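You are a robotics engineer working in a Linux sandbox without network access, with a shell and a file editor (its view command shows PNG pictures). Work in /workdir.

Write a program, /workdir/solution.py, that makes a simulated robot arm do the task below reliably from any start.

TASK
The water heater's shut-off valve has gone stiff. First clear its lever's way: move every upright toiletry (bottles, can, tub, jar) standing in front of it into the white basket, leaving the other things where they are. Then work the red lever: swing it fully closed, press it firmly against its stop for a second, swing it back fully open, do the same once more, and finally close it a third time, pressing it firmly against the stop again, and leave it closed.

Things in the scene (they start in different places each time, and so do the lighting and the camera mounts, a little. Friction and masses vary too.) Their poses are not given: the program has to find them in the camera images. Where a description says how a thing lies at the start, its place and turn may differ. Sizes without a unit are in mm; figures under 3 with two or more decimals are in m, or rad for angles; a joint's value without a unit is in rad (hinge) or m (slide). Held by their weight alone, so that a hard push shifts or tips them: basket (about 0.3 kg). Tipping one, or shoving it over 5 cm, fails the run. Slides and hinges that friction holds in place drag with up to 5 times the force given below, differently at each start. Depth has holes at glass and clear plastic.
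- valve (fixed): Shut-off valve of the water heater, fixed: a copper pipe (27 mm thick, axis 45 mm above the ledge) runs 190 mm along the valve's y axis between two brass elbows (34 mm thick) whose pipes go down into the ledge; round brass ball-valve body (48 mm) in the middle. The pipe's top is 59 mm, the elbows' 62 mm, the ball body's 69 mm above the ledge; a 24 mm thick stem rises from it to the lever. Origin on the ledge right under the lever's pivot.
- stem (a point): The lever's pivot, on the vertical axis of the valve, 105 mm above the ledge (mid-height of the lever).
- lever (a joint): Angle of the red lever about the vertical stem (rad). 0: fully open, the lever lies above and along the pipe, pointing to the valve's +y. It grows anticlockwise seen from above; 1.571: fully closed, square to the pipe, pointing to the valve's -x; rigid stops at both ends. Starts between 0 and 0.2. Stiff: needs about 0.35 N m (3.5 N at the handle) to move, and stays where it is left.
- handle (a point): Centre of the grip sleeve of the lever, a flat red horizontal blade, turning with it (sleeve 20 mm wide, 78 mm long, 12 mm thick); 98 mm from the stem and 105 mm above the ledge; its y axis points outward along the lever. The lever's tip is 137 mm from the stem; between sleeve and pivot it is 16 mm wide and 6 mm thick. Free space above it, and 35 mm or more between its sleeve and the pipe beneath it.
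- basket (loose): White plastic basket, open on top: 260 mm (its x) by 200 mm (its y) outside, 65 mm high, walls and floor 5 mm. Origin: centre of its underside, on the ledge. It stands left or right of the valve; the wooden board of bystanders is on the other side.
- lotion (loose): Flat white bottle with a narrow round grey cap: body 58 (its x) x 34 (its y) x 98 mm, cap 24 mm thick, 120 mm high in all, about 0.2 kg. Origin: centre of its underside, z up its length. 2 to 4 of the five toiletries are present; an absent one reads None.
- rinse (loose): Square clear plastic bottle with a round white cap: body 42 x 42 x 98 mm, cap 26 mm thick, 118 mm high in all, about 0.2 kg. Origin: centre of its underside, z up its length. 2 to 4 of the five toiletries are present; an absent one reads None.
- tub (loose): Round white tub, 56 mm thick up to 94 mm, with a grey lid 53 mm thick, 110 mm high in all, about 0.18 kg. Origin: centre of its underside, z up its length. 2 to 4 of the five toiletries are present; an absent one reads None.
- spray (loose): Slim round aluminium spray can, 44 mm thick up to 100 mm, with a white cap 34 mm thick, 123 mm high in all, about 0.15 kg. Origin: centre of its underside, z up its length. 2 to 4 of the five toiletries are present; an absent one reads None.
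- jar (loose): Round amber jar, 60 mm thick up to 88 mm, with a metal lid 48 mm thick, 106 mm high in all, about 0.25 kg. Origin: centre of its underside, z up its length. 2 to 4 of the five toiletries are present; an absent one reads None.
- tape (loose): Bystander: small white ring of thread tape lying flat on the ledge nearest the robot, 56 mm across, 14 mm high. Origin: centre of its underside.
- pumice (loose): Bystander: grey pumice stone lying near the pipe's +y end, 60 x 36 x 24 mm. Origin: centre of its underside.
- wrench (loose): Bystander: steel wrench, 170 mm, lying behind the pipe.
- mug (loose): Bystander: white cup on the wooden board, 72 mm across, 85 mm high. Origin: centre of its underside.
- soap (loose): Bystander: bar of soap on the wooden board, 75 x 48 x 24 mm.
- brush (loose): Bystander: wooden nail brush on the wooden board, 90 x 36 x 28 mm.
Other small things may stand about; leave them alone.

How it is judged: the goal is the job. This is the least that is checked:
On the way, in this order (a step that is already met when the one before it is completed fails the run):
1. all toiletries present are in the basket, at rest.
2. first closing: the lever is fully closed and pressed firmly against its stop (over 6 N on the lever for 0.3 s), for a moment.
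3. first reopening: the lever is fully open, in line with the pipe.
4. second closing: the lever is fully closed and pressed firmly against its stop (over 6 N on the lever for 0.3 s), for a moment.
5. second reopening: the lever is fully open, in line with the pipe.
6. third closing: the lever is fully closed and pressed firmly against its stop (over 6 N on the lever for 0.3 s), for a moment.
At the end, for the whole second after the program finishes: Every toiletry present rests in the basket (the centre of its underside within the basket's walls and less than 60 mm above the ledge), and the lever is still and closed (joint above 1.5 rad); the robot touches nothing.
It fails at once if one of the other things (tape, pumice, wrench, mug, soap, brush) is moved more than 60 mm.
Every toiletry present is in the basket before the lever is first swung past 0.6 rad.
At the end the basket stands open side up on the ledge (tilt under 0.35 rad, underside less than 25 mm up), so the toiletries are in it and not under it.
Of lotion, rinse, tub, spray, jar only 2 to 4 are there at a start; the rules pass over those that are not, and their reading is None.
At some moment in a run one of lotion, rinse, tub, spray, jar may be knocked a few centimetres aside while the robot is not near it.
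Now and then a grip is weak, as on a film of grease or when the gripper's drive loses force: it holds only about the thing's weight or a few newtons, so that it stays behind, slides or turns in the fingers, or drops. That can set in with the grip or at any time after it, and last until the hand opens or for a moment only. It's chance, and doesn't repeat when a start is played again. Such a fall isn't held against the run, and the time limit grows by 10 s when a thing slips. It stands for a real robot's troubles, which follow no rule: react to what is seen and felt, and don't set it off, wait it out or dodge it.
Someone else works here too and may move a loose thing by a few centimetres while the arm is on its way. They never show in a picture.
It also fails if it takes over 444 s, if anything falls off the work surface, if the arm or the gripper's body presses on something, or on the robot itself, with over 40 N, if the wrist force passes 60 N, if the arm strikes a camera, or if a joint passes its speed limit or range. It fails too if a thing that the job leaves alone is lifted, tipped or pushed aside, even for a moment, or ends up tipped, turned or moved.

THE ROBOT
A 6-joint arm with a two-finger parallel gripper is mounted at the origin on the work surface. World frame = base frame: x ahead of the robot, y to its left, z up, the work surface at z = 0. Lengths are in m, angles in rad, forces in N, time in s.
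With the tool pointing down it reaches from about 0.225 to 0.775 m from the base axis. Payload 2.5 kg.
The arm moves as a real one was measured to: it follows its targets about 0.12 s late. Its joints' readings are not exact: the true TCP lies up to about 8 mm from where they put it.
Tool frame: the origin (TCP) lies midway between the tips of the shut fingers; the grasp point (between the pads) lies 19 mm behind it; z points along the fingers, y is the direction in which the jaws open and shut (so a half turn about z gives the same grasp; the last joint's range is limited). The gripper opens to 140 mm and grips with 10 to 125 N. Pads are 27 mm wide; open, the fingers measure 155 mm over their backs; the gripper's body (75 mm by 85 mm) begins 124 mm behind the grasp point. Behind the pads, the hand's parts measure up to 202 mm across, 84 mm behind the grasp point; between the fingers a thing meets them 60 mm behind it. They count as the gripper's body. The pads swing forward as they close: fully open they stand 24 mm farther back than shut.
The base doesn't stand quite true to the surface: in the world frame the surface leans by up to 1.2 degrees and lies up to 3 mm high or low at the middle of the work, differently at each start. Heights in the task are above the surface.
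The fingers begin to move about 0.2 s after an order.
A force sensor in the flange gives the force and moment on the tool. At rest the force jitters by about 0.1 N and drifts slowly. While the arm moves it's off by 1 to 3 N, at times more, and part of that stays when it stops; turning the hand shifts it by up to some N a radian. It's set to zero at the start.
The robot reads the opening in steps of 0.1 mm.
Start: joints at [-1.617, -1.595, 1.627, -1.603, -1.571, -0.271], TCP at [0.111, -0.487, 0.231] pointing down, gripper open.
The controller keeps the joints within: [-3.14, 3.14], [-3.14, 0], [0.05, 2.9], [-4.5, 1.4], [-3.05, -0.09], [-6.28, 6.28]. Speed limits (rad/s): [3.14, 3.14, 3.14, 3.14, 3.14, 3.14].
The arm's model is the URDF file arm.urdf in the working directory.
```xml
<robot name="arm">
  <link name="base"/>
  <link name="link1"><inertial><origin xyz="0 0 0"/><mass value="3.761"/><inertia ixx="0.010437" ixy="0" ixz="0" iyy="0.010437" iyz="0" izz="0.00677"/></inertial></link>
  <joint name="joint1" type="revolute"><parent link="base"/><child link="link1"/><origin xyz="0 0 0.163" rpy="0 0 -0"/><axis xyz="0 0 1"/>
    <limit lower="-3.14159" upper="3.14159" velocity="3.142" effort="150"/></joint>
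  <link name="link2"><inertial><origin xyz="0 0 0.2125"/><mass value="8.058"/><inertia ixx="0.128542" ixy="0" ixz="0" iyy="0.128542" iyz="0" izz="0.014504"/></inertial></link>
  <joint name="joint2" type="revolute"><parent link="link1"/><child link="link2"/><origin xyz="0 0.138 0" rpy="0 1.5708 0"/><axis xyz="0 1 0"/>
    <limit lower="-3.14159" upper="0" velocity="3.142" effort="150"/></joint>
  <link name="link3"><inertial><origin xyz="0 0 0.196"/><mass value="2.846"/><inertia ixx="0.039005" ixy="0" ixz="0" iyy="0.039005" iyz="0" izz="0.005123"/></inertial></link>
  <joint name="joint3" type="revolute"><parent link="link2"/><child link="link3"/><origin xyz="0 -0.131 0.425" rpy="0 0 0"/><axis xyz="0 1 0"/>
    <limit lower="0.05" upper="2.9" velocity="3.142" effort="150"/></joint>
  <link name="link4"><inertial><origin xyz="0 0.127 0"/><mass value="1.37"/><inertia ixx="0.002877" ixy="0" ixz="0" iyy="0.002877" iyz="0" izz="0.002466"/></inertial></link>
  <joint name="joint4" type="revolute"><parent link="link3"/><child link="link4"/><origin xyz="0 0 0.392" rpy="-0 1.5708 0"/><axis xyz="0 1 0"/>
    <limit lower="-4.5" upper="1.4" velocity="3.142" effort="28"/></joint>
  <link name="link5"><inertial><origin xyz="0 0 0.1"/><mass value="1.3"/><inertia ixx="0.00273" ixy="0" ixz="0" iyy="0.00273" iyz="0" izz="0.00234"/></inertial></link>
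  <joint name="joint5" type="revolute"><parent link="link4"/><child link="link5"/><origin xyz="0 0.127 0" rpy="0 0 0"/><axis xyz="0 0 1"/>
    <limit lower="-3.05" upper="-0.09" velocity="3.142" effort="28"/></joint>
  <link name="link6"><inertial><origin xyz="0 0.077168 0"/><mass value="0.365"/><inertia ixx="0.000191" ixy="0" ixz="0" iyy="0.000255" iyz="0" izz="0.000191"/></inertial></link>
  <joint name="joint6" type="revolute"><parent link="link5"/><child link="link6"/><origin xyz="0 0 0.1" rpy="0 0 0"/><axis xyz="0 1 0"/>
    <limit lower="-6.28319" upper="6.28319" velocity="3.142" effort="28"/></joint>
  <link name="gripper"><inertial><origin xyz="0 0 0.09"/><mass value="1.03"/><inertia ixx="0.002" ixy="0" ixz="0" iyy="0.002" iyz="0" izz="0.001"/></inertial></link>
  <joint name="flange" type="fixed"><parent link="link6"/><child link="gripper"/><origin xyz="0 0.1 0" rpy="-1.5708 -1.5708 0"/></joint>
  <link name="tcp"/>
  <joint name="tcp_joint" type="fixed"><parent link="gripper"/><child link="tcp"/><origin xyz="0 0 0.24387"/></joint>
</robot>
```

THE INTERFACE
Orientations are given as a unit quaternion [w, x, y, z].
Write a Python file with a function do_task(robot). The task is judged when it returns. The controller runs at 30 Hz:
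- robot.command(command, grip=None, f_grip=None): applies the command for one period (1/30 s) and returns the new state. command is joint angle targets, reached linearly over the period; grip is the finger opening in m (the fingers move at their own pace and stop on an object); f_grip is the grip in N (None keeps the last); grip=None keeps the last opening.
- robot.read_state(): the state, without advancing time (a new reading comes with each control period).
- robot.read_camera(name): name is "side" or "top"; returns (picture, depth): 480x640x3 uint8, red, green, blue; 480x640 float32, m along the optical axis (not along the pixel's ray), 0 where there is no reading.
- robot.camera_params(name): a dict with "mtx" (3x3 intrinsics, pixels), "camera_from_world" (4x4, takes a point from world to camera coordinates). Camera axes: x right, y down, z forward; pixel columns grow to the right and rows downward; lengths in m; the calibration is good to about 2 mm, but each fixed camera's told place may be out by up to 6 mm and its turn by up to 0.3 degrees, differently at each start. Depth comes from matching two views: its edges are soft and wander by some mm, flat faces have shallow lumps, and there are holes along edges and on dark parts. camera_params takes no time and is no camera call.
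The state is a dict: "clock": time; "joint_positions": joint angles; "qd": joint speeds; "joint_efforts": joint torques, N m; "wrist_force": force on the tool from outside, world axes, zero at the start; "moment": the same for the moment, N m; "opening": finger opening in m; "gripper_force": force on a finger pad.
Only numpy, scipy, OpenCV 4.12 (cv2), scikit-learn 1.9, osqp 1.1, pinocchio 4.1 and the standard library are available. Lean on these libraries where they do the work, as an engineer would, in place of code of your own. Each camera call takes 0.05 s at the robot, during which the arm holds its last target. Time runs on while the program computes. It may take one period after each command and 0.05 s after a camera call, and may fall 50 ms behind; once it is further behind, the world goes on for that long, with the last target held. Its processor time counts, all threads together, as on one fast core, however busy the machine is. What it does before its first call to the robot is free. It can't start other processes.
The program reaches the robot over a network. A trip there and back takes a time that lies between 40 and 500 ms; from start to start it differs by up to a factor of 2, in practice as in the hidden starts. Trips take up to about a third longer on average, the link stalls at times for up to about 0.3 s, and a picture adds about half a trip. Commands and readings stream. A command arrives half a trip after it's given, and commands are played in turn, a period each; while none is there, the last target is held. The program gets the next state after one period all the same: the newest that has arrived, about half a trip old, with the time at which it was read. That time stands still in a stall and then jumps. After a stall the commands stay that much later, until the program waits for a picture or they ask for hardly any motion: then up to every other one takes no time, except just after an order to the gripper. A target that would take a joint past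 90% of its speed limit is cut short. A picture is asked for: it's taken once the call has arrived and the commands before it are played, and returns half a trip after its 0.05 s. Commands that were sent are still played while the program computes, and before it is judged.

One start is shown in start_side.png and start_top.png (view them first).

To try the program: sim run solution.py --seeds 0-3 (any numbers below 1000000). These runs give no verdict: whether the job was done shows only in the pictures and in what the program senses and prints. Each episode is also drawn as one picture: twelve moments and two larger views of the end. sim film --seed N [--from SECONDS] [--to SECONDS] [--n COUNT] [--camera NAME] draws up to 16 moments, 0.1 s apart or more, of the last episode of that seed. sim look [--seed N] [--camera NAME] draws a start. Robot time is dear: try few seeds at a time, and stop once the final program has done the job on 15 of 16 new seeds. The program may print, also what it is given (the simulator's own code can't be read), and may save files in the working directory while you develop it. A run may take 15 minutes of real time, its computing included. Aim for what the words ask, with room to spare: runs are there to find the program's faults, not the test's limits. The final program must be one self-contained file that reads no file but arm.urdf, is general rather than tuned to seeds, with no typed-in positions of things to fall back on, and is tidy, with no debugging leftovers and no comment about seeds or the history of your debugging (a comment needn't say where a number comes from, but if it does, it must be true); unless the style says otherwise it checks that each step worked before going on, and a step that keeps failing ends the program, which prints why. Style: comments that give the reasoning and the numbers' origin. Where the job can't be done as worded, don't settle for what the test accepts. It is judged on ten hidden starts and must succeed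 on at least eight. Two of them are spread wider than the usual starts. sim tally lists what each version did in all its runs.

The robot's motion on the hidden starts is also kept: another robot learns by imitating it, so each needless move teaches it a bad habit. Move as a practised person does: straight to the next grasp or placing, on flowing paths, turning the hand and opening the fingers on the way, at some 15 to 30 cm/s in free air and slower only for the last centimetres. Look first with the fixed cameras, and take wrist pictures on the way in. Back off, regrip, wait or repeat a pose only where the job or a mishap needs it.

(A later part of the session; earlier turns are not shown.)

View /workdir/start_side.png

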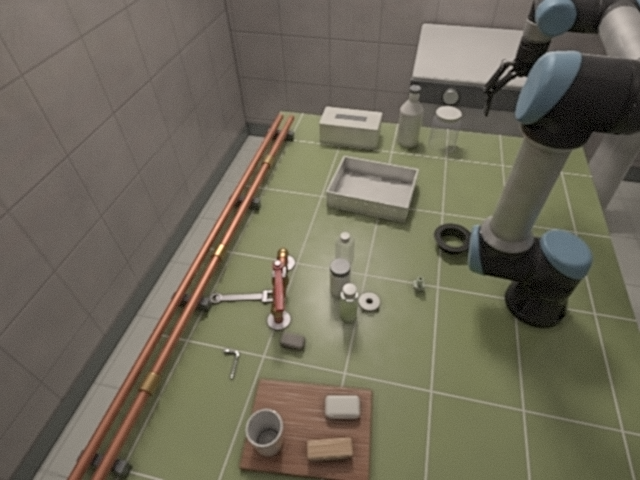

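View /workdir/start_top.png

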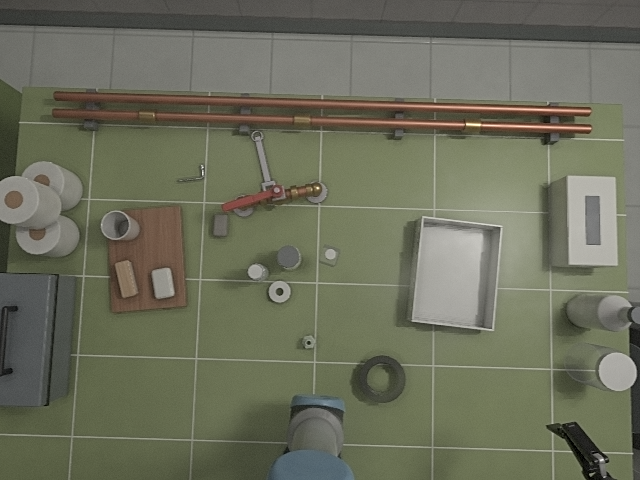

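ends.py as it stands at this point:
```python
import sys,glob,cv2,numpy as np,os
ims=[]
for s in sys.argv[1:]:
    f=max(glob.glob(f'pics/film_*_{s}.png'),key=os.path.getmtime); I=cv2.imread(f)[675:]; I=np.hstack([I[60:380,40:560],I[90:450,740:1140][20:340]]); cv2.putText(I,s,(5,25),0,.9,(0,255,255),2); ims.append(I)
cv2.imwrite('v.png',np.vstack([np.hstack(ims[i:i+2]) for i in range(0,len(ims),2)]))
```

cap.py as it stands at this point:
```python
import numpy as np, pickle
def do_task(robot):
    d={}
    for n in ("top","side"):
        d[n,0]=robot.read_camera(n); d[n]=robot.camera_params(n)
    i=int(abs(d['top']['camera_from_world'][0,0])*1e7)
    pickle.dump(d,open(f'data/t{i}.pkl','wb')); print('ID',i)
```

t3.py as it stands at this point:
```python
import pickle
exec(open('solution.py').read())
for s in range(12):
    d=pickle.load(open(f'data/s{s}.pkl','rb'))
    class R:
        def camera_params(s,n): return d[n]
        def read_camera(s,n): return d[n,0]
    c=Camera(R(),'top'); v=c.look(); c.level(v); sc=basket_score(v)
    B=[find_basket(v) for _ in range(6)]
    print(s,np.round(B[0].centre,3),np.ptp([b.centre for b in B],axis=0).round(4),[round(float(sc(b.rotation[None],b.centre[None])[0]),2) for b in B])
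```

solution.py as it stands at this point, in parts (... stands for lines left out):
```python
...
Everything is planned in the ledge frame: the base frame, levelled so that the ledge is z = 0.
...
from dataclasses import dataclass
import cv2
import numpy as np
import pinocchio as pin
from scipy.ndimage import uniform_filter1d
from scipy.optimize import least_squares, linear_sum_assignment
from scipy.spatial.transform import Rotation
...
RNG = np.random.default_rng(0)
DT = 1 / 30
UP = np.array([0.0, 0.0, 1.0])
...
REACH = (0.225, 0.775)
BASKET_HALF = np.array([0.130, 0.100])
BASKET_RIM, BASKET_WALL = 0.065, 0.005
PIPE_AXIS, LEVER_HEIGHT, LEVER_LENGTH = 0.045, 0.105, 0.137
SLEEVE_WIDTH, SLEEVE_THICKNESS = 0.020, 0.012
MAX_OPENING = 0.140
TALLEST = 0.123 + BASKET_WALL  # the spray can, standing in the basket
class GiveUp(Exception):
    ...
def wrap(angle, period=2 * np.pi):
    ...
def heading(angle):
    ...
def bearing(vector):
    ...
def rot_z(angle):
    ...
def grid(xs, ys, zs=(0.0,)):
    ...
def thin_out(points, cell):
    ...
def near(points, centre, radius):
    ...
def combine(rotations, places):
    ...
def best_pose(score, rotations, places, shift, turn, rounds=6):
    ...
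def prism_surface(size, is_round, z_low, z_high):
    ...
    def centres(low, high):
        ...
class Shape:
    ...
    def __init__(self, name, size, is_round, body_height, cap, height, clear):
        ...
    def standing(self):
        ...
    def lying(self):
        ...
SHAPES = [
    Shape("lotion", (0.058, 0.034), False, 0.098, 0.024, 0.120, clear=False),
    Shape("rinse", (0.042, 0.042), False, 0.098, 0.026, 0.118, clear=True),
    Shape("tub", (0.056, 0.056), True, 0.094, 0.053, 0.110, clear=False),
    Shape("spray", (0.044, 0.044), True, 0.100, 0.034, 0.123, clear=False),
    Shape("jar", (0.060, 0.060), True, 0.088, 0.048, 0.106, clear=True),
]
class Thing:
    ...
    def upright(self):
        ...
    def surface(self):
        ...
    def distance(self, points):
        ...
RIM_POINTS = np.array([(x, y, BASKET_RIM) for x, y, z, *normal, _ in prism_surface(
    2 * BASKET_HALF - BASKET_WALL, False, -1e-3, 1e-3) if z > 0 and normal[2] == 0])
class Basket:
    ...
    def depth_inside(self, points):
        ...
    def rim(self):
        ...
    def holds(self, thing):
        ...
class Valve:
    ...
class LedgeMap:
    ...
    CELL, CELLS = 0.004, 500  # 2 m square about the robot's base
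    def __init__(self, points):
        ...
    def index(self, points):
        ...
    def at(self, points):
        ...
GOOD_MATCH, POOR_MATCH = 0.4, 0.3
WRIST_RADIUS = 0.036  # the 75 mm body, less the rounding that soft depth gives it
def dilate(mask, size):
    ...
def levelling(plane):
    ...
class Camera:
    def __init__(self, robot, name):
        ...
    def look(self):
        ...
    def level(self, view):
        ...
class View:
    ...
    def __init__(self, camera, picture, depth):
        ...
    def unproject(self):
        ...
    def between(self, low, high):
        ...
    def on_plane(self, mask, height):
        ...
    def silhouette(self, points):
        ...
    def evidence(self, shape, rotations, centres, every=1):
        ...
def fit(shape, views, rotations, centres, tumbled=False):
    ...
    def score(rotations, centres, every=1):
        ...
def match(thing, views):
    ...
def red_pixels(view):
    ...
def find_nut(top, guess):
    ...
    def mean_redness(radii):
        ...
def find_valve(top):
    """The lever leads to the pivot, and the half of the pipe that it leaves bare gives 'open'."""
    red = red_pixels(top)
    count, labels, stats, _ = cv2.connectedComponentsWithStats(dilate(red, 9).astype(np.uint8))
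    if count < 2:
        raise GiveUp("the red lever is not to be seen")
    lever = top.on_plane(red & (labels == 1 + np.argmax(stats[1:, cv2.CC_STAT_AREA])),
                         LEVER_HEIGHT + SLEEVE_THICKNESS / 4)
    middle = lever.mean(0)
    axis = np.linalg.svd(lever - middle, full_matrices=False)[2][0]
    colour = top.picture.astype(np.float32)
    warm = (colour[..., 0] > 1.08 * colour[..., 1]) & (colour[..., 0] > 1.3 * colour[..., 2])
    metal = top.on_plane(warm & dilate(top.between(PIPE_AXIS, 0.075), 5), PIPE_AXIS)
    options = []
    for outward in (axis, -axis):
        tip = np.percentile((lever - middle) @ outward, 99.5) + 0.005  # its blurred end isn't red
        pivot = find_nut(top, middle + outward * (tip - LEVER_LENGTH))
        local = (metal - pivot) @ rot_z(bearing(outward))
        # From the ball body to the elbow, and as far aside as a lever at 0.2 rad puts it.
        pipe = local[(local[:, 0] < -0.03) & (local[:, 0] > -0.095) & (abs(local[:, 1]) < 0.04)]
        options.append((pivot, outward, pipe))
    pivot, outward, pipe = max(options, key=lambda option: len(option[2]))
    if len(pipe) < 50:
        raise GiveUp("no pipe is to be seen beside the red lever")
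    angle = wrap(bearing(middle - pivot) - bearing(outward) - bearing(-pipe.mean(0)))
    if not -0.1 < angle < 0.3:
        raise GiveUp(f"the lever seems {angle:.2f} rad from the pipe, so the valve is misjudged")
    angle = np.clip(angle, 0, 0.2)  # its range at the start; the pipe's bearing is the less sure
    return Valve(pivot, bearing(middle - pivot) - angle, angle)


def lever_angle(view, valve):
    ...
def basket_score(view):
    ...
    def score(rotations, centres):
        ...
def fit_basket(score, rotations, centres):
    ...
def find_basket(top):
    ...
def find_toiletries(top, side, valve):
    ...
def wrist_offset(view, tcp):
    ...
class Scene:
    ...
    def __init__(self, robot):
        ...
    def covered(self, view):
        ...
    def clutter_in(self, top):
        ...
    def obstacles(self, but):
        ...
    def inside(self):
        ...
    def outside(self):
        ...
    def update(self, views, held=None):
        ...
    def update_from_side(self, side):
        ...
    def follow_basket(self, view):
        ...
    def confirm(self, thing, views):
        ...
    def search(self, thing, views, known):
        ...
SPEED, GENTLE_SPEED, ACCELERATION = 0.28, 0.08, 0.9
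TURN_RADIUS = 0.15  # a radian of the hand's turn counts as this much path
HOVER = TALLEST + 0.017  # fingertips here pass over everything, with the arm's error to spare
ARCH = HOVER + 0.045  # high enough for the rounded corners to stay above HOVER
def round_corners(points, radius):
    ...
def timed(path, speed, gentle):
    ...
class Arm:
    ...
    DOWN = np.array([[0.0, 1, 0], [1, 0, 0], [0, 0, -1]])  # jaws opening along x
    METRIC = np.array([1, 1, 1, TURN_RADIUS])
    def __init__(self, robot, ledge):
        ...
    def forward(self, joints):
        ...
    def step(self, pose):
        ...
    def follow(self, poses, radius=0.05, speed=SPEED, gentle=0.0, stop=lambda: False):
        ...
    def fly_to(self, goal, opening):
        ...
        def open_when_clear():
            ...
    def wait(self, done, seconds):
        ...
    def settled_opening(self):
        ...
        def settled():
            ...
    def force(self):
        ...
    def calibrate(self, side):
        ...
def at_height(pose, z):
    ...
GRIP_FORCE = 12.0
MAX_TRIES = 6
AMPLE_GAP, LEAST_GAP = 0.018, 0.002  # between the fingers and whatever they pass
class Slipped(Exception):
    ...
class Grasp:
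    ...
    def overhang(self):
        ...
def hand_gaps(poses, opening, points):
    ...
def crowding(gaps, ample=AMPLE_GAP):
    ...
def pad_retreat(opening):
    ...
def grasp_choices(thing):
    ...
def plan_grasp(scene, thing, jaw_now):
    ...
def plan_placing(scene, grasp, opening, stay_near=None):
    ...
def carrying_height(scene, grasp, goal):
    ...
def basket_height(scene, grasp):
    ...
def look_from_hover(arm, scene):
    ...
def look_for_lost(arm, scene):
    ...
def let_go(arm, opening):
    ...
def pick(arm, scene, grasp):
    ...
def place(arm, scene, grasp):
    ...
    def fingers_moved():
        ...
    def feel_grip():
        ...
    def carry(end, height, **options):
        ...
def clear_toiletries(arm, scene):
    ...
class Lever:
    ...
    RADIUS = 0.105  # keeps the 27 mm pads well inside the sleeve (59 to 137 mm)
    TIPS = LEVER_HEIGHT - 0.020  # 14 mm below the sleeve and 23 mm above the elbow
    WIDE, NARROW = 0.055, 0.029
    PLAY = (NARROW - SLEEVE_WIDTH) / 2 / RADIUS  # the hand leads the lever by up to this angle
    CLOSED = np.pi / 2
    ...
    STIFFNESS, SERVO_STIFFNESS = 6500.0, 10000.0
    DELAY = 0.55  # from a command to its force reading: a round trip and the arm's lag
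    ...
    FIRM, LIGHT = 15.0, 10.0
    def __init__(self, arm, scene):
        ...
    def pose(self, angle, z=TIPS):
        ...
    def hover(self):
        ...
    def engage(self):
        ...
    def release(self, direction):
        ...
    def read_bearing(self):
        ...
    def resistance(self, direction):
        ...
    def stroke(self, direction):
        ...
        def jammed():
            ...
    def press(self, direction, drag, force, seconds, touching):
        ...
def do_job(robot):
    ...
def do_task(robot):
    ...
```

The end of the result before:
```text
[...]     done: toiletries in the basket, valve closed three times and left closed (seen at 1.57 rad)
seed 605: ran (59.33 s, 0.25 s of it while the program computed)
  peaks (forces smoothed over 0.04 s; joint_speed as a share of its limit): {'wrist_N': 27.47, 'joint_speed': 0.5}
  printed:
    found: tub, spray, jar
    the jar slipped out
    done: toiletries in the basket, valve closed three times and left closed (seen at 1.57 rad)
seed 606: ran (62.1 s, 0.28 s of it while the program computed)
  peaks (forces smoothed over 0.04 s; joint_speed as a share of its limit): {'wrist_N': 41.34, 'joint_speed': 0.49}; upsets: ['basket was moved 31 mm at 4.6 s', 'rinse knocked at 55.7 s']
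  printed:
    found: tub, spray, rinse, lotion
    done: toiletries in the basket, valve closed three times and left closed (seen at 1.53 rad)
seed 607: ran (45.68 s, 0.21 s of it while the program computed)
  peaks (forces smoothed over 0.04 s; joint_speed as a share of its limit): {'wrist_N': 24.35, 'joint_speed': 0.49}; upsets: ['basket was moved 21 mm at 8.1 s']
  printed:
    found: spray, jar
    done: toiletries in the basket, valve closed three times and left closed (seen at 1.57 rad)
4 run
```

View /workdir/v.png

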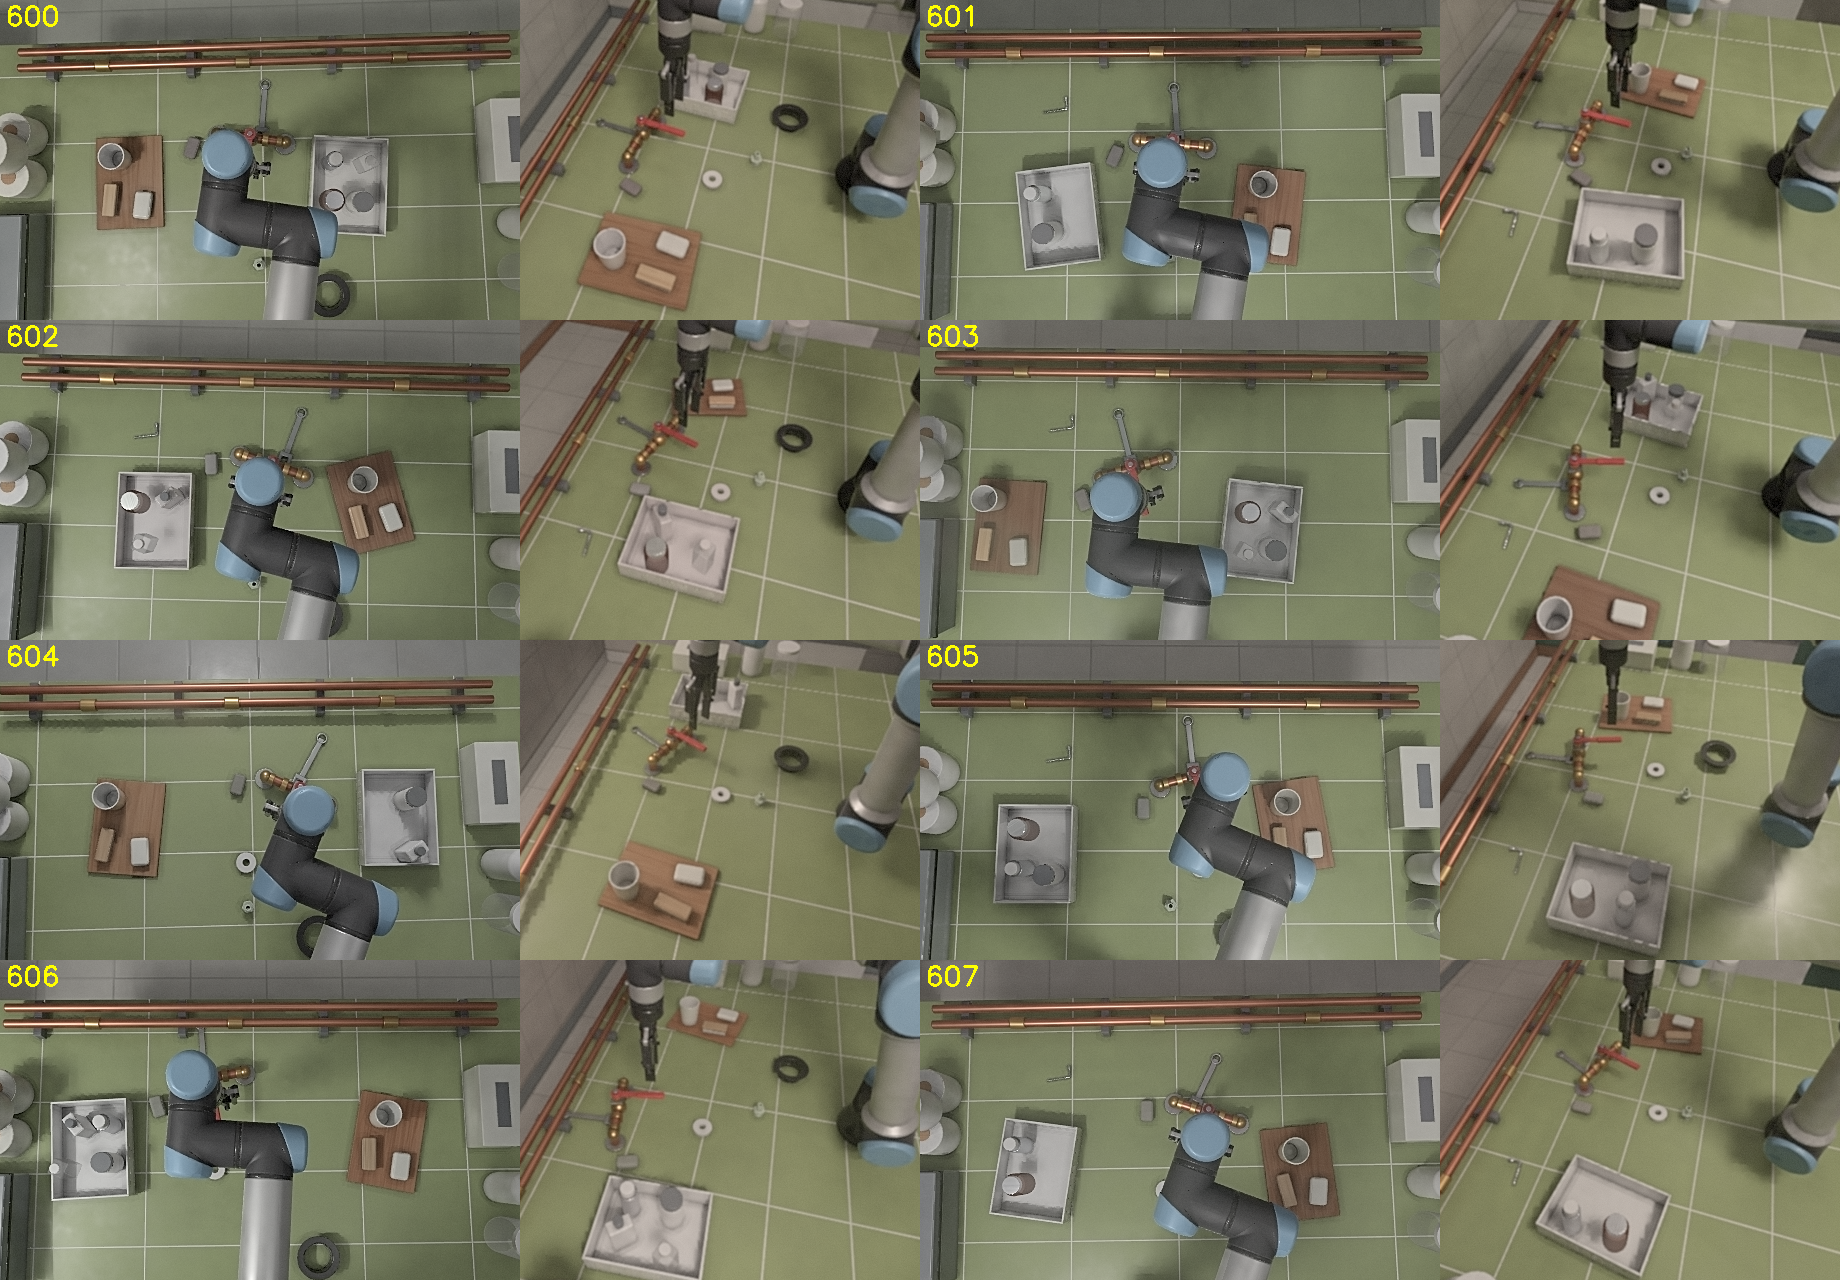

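```bash
cd /workdir; sim run solution.py --seeds 608-611 | grep -v drawn; sim run solution.py --seeds 612-615 | grep -v drawn; python ends.py $(seq 608 615); sim tally
```

View /workdir/v.png

```text
seed 608: ran (69.89 s, 0.29 s of it while the program computed)
  peaks (forces smoothed over 0.04 s; joint_speed as a share of its limit): {'wrist_N': 29.92, 'joint_speed': 0.48}; upsets: ['basket was moved 16 mm at 5.3 s']
  printed:
    found: lotion, spray, tub, jar
    the spray slipped out
    done: toiletries in the basket, valve closed three times and left closed (seen at 1.55 rad)
seed 609: ran (60.97 s, 0.29 s of it while the program computed)
  peaks (forces smoothed over 0.04 s; joint_speed as a share of its limit): {'wrist_N': 32.54, 'joint_speed': 0.5}; upsets: ['basket was moved 28 mm at 2.6 s', 'lotion knocked at 29.6 s']
  printed:
    found: jar, lotion, rinse, spray
    done: toiletries in the basket, valve closed three times and left closed (seen at 1.55 rad)
seed 610: ran (47.88 s, 0.21 s of it while the program computed)
  peaks (forces smoothed over 0.04 s; joint_speed as a share of its limit): {'wrist_N': 32.06, 'joint_speed': 0.5}
  printed:
    found: lotion, jar
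    the lotion slipped out
    done: toiletries in the basket, valve closed three times and left closed (seen at 1.56 rad)
seed 611: ran (41.31 s, 0.21 s of it while the program computed)
  peaks (forces smoothed over 0.04 s; joint_speed as a share of its limit): {'wrist_N': 24.16, 'joint_speed': 0.48}; upsets: ['spray knocked at 35.6 s']
  printed:
    found: spray, tub
    done: toiletries in the basket, valve closed three times and left closed (seen at 1.53 rad)
4 run
seed 612: ran (59.05 s, 0.33 s of it while the program computed)
  peaks (forces smoothed over 0.04 s; joint_speed as a share of its limit): {'wrist_N': 23.46, 'joint_speed': 0.47}; upsets: ['jar knocked at 9.3 s']
  printed:
    found: rinse, tub, jar, spray
    done: toiletries in the basket, valve closed three times and left closed (seen at 1.58 rad)
seed 613: ran (2.26 s)
  peaks (forces smoothed over 0.04 s; joint_speed as a share of its limit): {'wrist_N': 0.02, 'joint_speed': 0.0}
  printed:
    giving up: the lever seems 0.34 rad from the pipe, so the valve is misjudged
seed 614: ran (42.87 s, 0.19 s of it while the program computed)
  peaks (forces smoothed over 0.04 s; joint_speed as a share of its limit): {'wrist_N': 25.14, 'joint_speed': 0.5}
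  printed:
    found: rinse, spray
    done: toiletries in the basket, valve closed three times and left closed (seen at 1.56 rad)
seed 615: ran (48.78 s, 0.21 s of it while the program computed)
  peaks (forces smoothed over 0.04 s; joint_speed as a share of its limit): {'wrist_N': 27.77, 'joint_speed': 0.51}; upsets: ['basket was moved 25 mm at 9.1 s']
  printed:
    found: jar, spray
    done: toiletries in the basket, valve closed three times and left closed (seen at 1.53 rad)
4 run
versions 1-8: 27 runs
version 9, drop.py: 2 runs, on seeds 5,10; peak wrist force 38 N, highest fall 119 mm, largest shift of a thing to be left alone 2 mm
version 10, drop.py: 2 runs, on seeds 1,4; peak wrist force 47 N, highest fall 92 mm, largest shift of a thing to be left alone 0 mm
version 11, solution.py: 8 runs, on seeds 100-107; peak wrist force 37 N, highest fall 1 mm, largest shift of a thing to be left alone 0 mm
version 12, solution.py: 8 runs, on seeds 300-307; peak wrist force 61 N, highest fall 0 mm, largest shift of a thing to be left alone 0 mm
version 13, dev.py: 2 runs, on seeds 300,302; peak wrist force 64 N, highest fall 0 mm, largest shift of a thing to be left alone 0 mm
version 14, cap.py: 25 runs, on seeds 200-224; peak wrist force 0 N, highest fall 0 mm, largest shift of a thing to be left alone 0 mm
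version 15, dev.py: 2 runs, on seeds 300,406; peak wrist force 35 N, highest fall 0 mm, largest shift of a thing to be left alone 0 mm
version 16, solution.py: 8 runs, on seeds 400-407; peak wrist force 50 N, highest fall 0 mm, largest shift of a thing to be left alone 0 mm
version 17, dev.py: 1 runs, on seeds 302; peak wrist force 39 N, highest fall 0 mm, largest shift of a thing to be left alone 0 mm
version 18, drop.py: 1 runs, on seeds 302; peak wrist force 53 N, highest fall 0 mm, largest shift of a thing to be left alone 0 mm
version 19, solution.py: 8 runs, on seeds 500-507; peak wrist force 35 N, highest fall 0 mm, largest shift of a thing to be left alone 7 mm
version 20, solution.py as it stands: 17 runs, on seeds 506,600-615; peak wrist force 44 N, highest fall 1 mm, largest shift of a thing to be left alone 0 mm
Traceback (most recent call last):
  File "/workdir/ends.py", line 4, in <module>
    f=max(glob.glob(f'pics/film_*_{s}.png'),key=os.path.getmtime); I=cv2.imread(f)[675:]; I=np.hstack([I[60:380,40:560],I[90:450,740:1140][20:340]]); cv2.putText(I,s,(5,25),0,.9,(0,255,255),2); ims.append(I)
ValueError: max() iterable argument is empty
```

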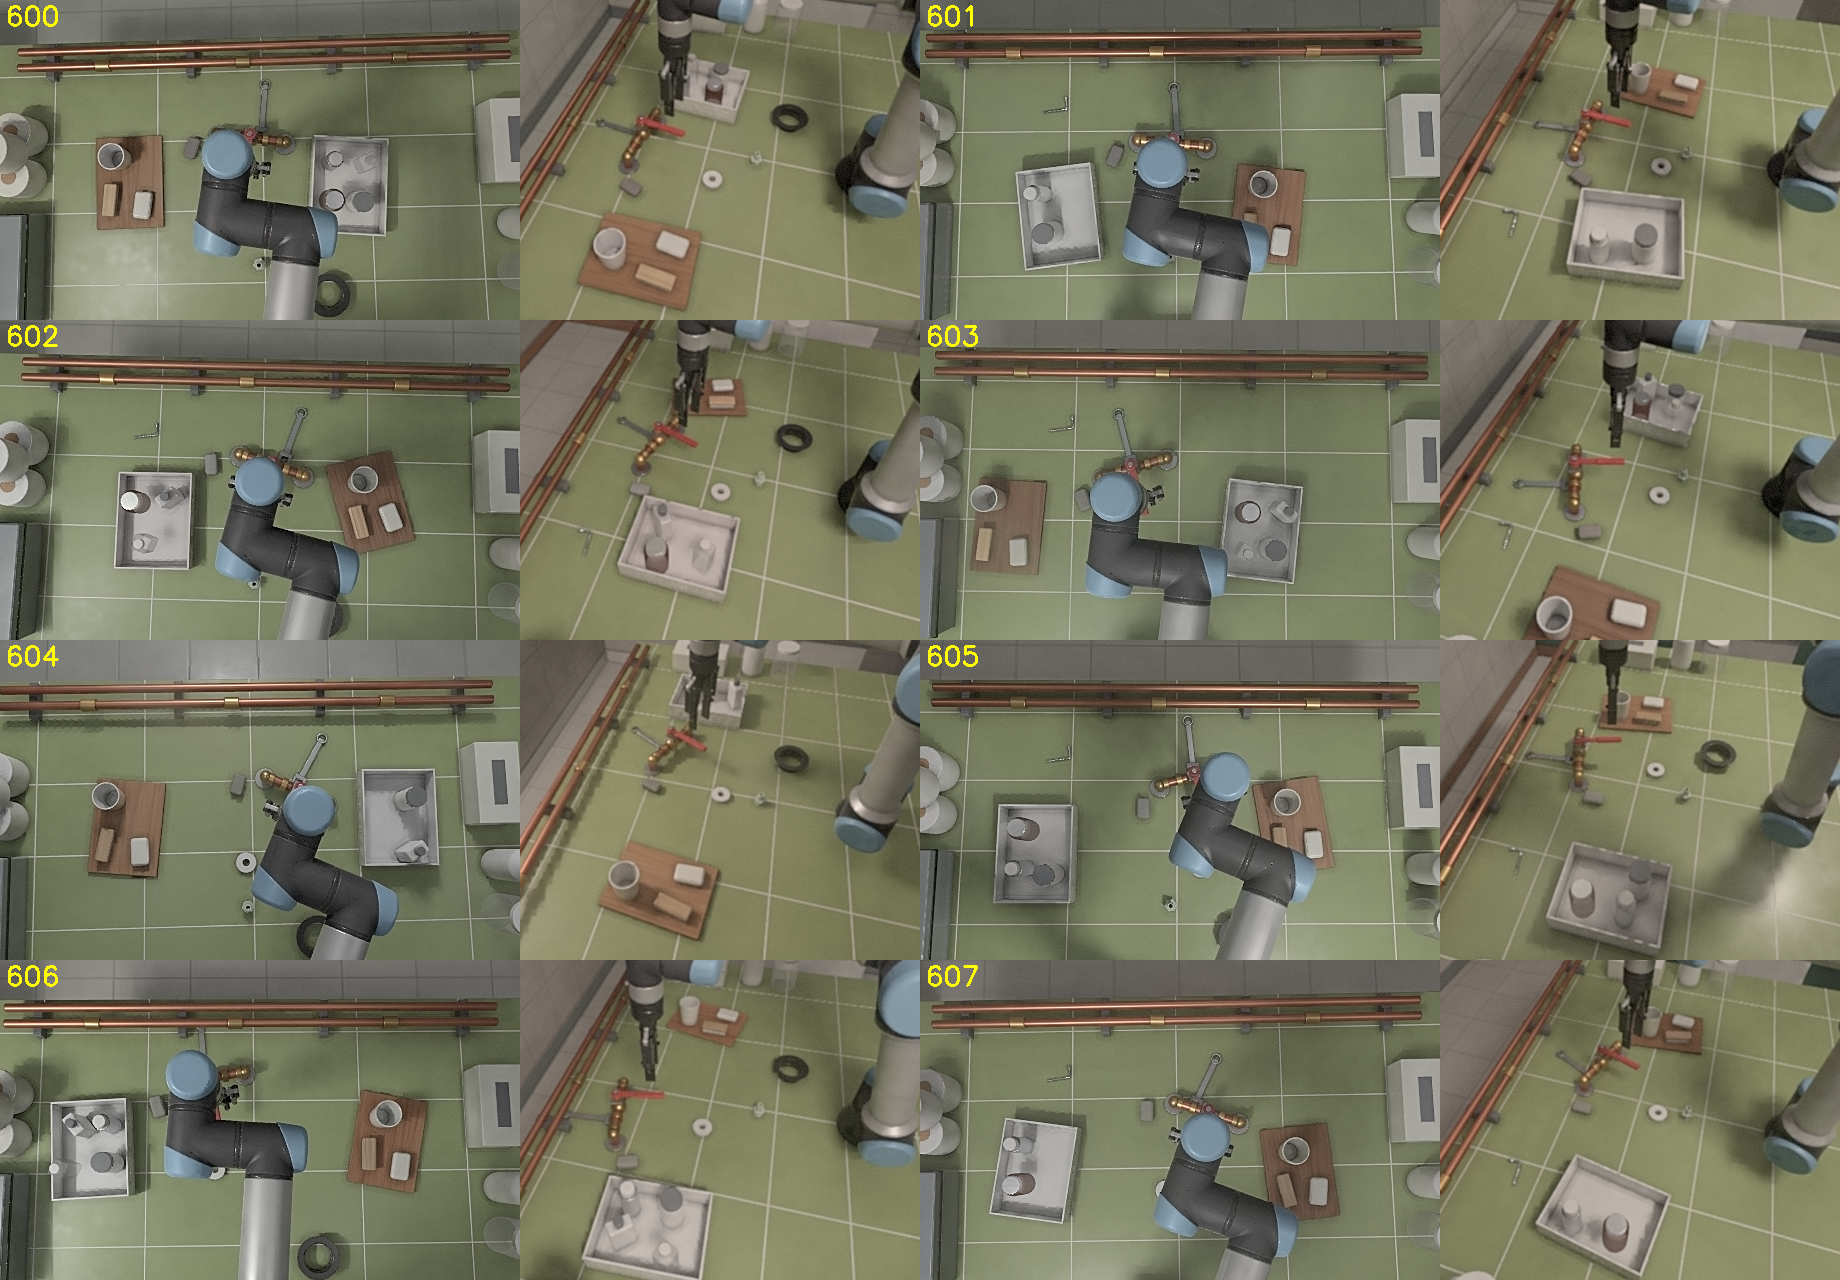

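```bash
cd /workdir; python ends.py 608 609 610 611 612 614 615 615; cp v.png v2.png; sim run cap.py --seeds 613 > o.txt; i=$(grep ID o.txt | awk '{print $2}'); mv data/t$i.pkl data/s613.pkl; python - <<'E'
import pickle
exec(open('solution.py').read())
fn=find_nut; G=[]
def find_nut(t,g): p=fn(t,g); G.append((g,p)); return p
d=pickle.load(open('data/s613.pkl','rb'))
class R:
    def camera_params(s,n): return d[n]
    def read_camera(s,n): return d[n,0]
c=Camera(R(),'top'); v=c.look(); c.level(v)
try: print(find_valve(v))
except GiveUp as e: print(e)
print(G)
colour=v.picture.astype('f4'); warm = (colour[..., 0] > 1.08 * colour[..., 1]) & (colour[..., 0] > 1.3 * colour[..., 2])
M=v.picture.copy(); M[warm& dilate(v.between(PIPE_AXIS, 0.075), 5)]=(255,255,0); M[red_pixels(v)]=(255,0,255)
H=cv2.applyColorMap(np.clip(v.height/.13*255,0,255).astype('u1'),cv2.COLORMAP_TURBO)[...,::-1]
q=v.projection@(G[0][0]-v.eye); u,w=(q[:2]/q[2]).astype(int); o=[]
for I in (v.picture,M,H):
    J=cv2.resize(I[w-45:w+45,u-80:u+80,::-1],None,fx=4,fy=4,interpolation=cv2.INTER_NEAREST)
    for g,p in G:
        for P,col in ((g,(255,0,0)),(p+.115*UP,(0,255,0))):
            k=v.projection@(P-v.eye); k=((k[:2]/k[2]-[u-80,w-45]+.5)*4).astype(int); cv2.circle(J,tuple(map(int,k)),3,col,-1)
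    o.append(J)
cv2.imwrite('v.png',np.hstack(o))
E
sim film --seed 500 --from 0 --to 50 --n 6
```

View /workdir/v.png

View /workdir/v2.png

```text
the lever seems 0.34 rad from the pipe, so the valve is misjudged
[(array([0.6552107 , 0.05208396, 0.10800076], dtype=float32), array([0.66721067, 0.04558396, 0.        ])), (array([ 0.650013  , -0.06248346,  0.10800076], dtype=float32), array([ 0.65451303, -0.06498346,  0.        ]))]
picture: /workdir/pics/part_3_500.png
```

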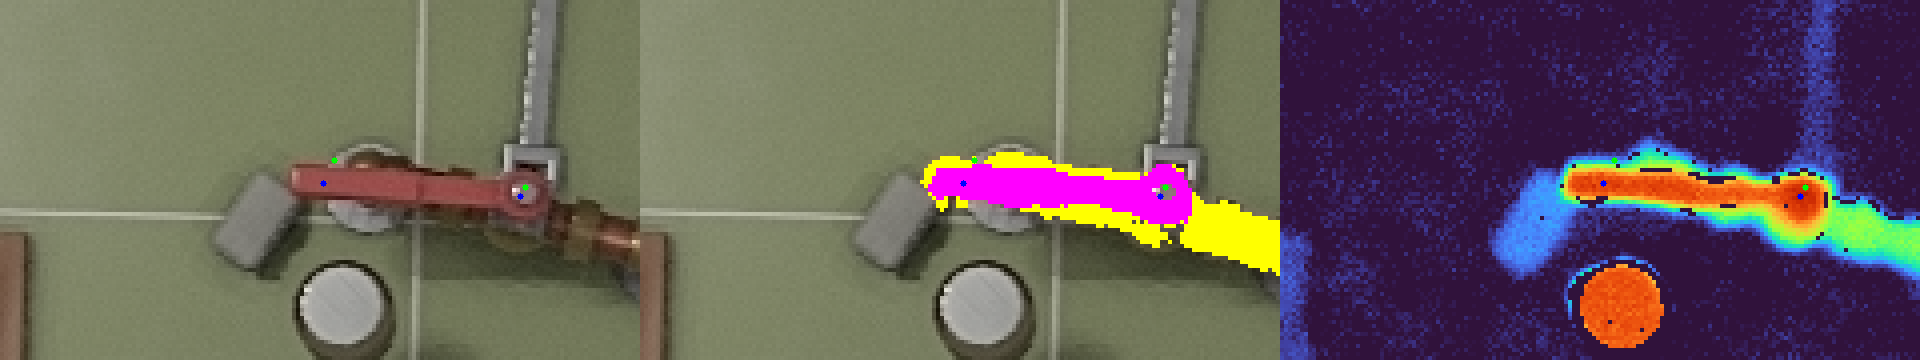

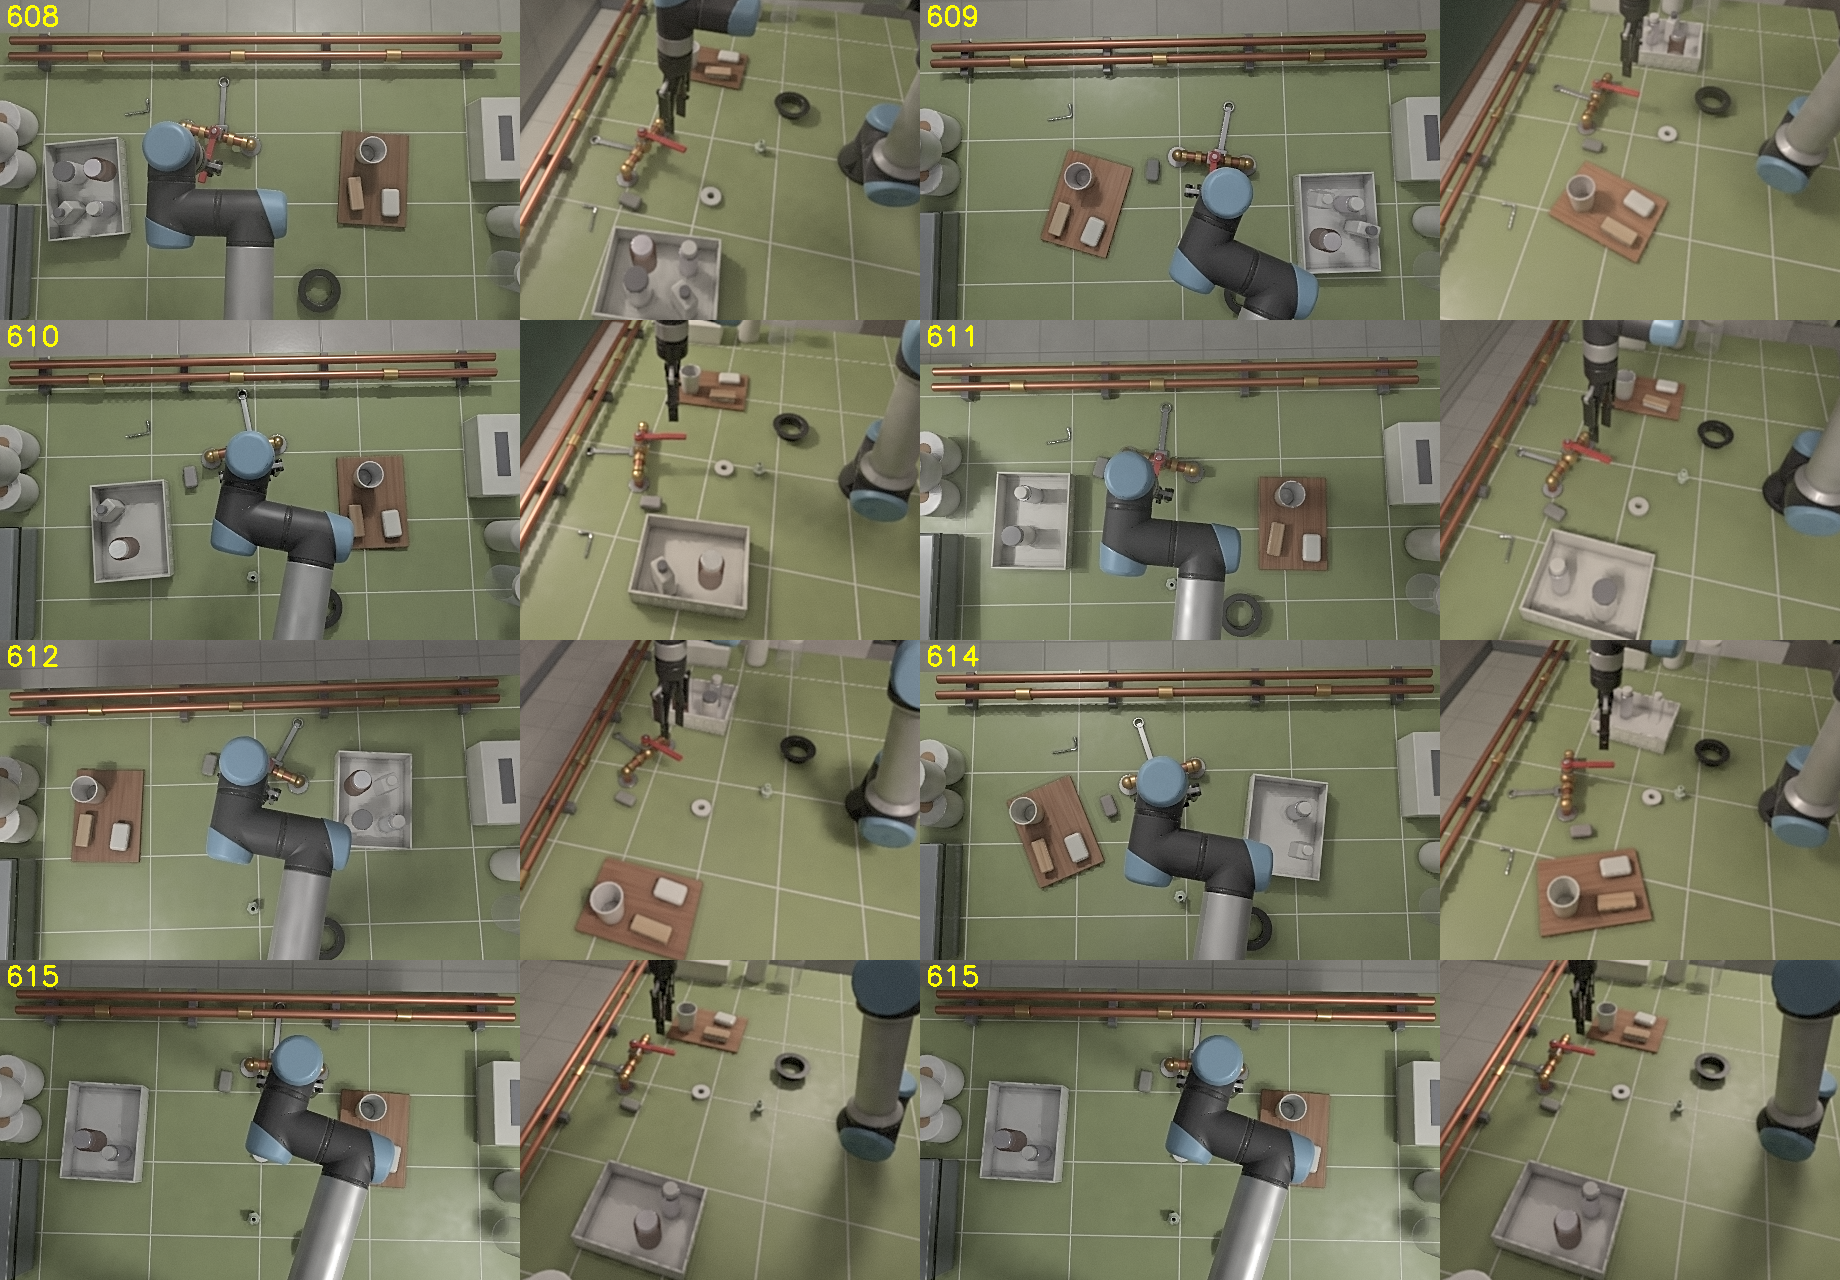

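```bash
cd /workdir; cat > t11.py <<'E'
import pickle
src=open('solution.py').read().replace("if not -0.1 < angle < 0.3:","RAW.append((angle,pipe,outward,metal,lever))\n    if False:"); RAW=[]
exec(src)
rows=[]
for s in [613,*range(12),*range(200,225),300,302]:
    d=pickle.load(open(f'data/s{s}.pkl','rb'))
    class R:
        def camera_params(s,n): return d[n]
        def read_camera(s,n): return d[n,0]
    c=Camera(R(),'top'); v=c.look(); c.level(v); va=find_valve(v); ang,pipe,out,metal,lever=RAW[-1]
    ob=bearing(out)+bearing(-pipe.mean(0))
    L=(metal-va.pivot)@rot_z(ob); P=L[(L[:,0]<-.032)&(L[:,0]>-.095)&(abs(L[:,1])<.035)]
    slope=np.polyfit(P[:,0],P[:,1],1)[0]
    S=(lever-va.pivot)@rot_z(bearing(out)); sl=S[S[:,0]>.065]; a2=bearing(sl.mean(0))
    # depth: ridge of bare pipe + elbows
    Q=(v.points[v.between(.04,.072)]-va.pivot)@rot_z(ob); Q=Q[(Q[:,0]<-.032)&(Q[:,0]>-.11)&(abs(Q[:,1])<.03)]
    print(s,'raw %.3f'%ang,'pca-open %.3f'%wrap(bearing(out)-ob),'sleeve-open %.3f'%wrap(bearing(out)+a2-ob),'pipe own slope %.3f'%slope,'depth %.3f'%bearing(-Q.mean(0)),'nut off lever line %.1f'%(-1e3*((lever.mean(0)-va.pivot)@heading(bearing(out)+np.pi/2))),'w %.0f'%(1e3*np.ptp(P[:,1])))
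    if s==613:
        M=v.picture.copy(); q=(metal-v.eye)@v.projection.T; q=np.rint(q[:,:2]/q[:,2:]).astype(int); M[q[:,1],q[:,0]]=(255,255,0)
        for img,z in ((v.picture,.045),(M,.045),(v.picture,.115)):
            a,b=np.meshgrid(np.arange(150,-130,-.45)*1e-3,np.arange(-60,60,.45)*1e-3)
            X=va.pivot+z*UP+a[...,None]*heading(ob)+b[...,None]*heading(ob+np.pi/2)
            q=(X-v.eye)@v.projection.T; q=(q[...,:2]/q[...,2:]).astype('f4')
            I=cv2.remap(img,q[...,0],q[...,1],cv2.INTER_CUBIC)[...,::-1].copy(); I[133,::2]=(255,255,0); I[::2,333]=(255,255,0); rows.append(I)
cv2.imwrite('v.png',np.hstack(rows))
E
python t11.py
```

View /workdir/v.png

View /workdir/pics/part_3_500.png

```text
613 raw 0.336 pca-open 0.254 sleeve-open 0.302 pipe own slope 0.030 depth -0.008 nut off lever line -4.6 w 35
0 raw 0.048 pca-open 0.019 sleeve-open 0.033 pipe own slope -0.035 depth -0.033 nut off lever line -1.5 w 35
1 raw -0.005 pca-open -0.023 sleeve-open -0.015 pipe own slope -0.048 depth -0.030 nut off lever line -1.0 w 38
2 raw 0.069 pca-open 0.038 sleeve-open 0.052 pipe own slope 0.009 depth -0.002 nut off lever line -1.7 w 37
3 raw 0.056 pca-open 0.015 sleeve-open 0.041 pipe own slope -0.019 depth -0.028 nut off lever line -2.2 w 36
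4 raw 0.090 pca-open 0.071 sleeve-open 0.082 pipe own slope -0.056 depth -0.022 nut off lever line -1.1 w 39
5 raw 0.099 pca-open 0.088 sleeve-open 0.094 pipe own slope 0.002 depth -0.023 nut off lever line -0.6 w 35
6 raw 0.102 pca-open 0.069 sleeve-open 0.089 pipe own slope 0.037 depth 0.010 nut off lever line -1.9 w 34
7 raw 0.061 pca-open 0.021 sleeve-open 0.042 pipe own slope -0.056 depth -0.033 nut off lever line -2.1 w 37
8 raw 0.082 pca-open 0.064 sleeve-open 0.073 pipe own slope -0.031 depth -0.005 nut off lever line -1.0 w 36
9 raw 0.101 pca-open 0.093 sleeve-open 0.096 pipe own slope -0.057 depth -0.046 nut off lever line -0.5 w 34
10 raw 0.014 pca-open 0.003 sleeve-open 0.009 pipe own slope -0.007 depth -0.002 nut off lever line -0.5 w 36
11 raw 0.171 pca-open 0.164 sleeve-open 0.172 pipe own slope -0.069 depth -0.020 nut off lever line -0.4 w 38
200 raw 0.128 pca-open 0.100 sleeve-open 0.116 pipe own slope -0.024 depth -0.022 nut off lever line -1.5 w 36
201 raw 0.110 pca-open 0.105 sleeve-open 0.109 pipe own slope -0.029 depth -0.030 nut off lever line -0.3 w 38
202 raw 0.065 pca-open 0.017 sleeve-open 0.044 pipe own slope -0.041 depth -0.016 nut off lever line -2.7 w 37
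203 raw 0.040 pca-open 0.021 sleeve-open 0.031 pipe own slope -0.004 depth -0.034 nut off lever line -1.1 w 34
204 raw 0.220 pca-open 0.174 sleeve-open 0.206 pipe own slope -0.008 depth -0.026 nut off lever line -2.5 w 35
205 raw 0.017 pca-open -0.012 sleeve-open 0.002 pipe own slope -0.006 depth 0.000 nut off lever line -1.6 w 35
206 raw 0.083 pca-open 0.068 sleeve-open 0.075 pipe own slope -0.016 depth -0.031 nut off lever line -0.8 w 35
207 raw 0.198 pca-open 0.158 sleeve-open 0.186 pipe own slope -0.017 depth -0.005 nut off lever line -2.4 w 35
208 raw -0.002 pca-open -0.012 sleeve-open -0.007 pipe own slope -0.021 depth -0.018 nut off lever line -0.5 w 36
209 raw 0.040 pca-open -0.002 sleeve-open 0.022 pipe own slope 0.000 depth -0.022 nut off lever line -2.4 w 34
210 raw 0.104 pca-open 0.050 sleeve-open 0.079 pipe own slope -0.003 depth -0.009 nut off lever line -3.0 w 38
211 raw 0.155 pca-open 0.136 sleeve-open 0.150 pipe own slope -0.022 depth -0.017 nut off lever line -1.2 w 38
212 raw 0.050 pca-open 0.022 sleeve-open 0.039 pipe own slope -0.043 depth -0.036 nut off lever line -1.6 w 34
213 raw 0.089 pca-open 0.057 sleeve-open 0.073 pipe own slope -0.040 depth -0.018 nut off lever line -1.8 w 36
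214 raw 0.194 pca-open 0.193 sleeve-open 0.196 pipe own slope -0.036 depth -0.015 nut off lever line -0.1 w 34
215 raw 0.114 pca-open 0.086 sleeve-open 0.102 pipe own slope -0.003 depth 0.006 nut off lever line -1.6 w 35
216 raw 0.148 pca-open 0.101 sleeve-open 0.127 pipe own slope -0.036 depth -0.006 nut off lever line -2.7 w 38
217 raw 0.012 pca-open 0.011 sleeve-open 0.009 pipe own slope -0.015 depth -0.022 nut off lever line -0.0 w 33
218 raw 0.091 pca-open 0.055 sleeve-open 0.073 pipe own slope 0.017 depth -0.015 nut off lever line -2.0 w 35
219 raw 0.106 pca-open 0.076 sleeve-open 0.097 pipe own slope -0.027 depth 0.001 nut off lever line -1.9 w 32
220 raw 0.081 pca-open 0.065 sleeve-open 0.075 pipe own slope -0.004 depth -0.008 nut off lever line -1.0 w 33
221 raw 0.170 pca-open 0.149 sleeve-open 0.163 pipe own slope -0.010 depth -0.040 nut off lever line -1.3 w 35
222 raw 0.143 pca-open 0.113 sleeve-open 0.130 pipe own slope -0.032 depth -0.029 nut off lever line -1.8 w 37
223 raw 0.103 pca-open 0.068 sleeve-open 0.088 pipe own slope 0.007 depth -0.020 nut off lever line -1.9 w 33
224 raw 0.117 pca-open 0.084 sleeve-open 0.102 pipe own slope -0.025 depth -0.022 nut off lever line -2.0 w 34
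300 raw 0.078 pca-open 0.037 sleeve-open 0.060 pipe own slope 0.004 depth -0.019 nut off lever line -2.1 w 35
302 raw 0.165 pca-open 0.151 sleeve-open 0.160 pipe own slope -0.039 depth -0.036 nut off lever line -0.8 w 38
```

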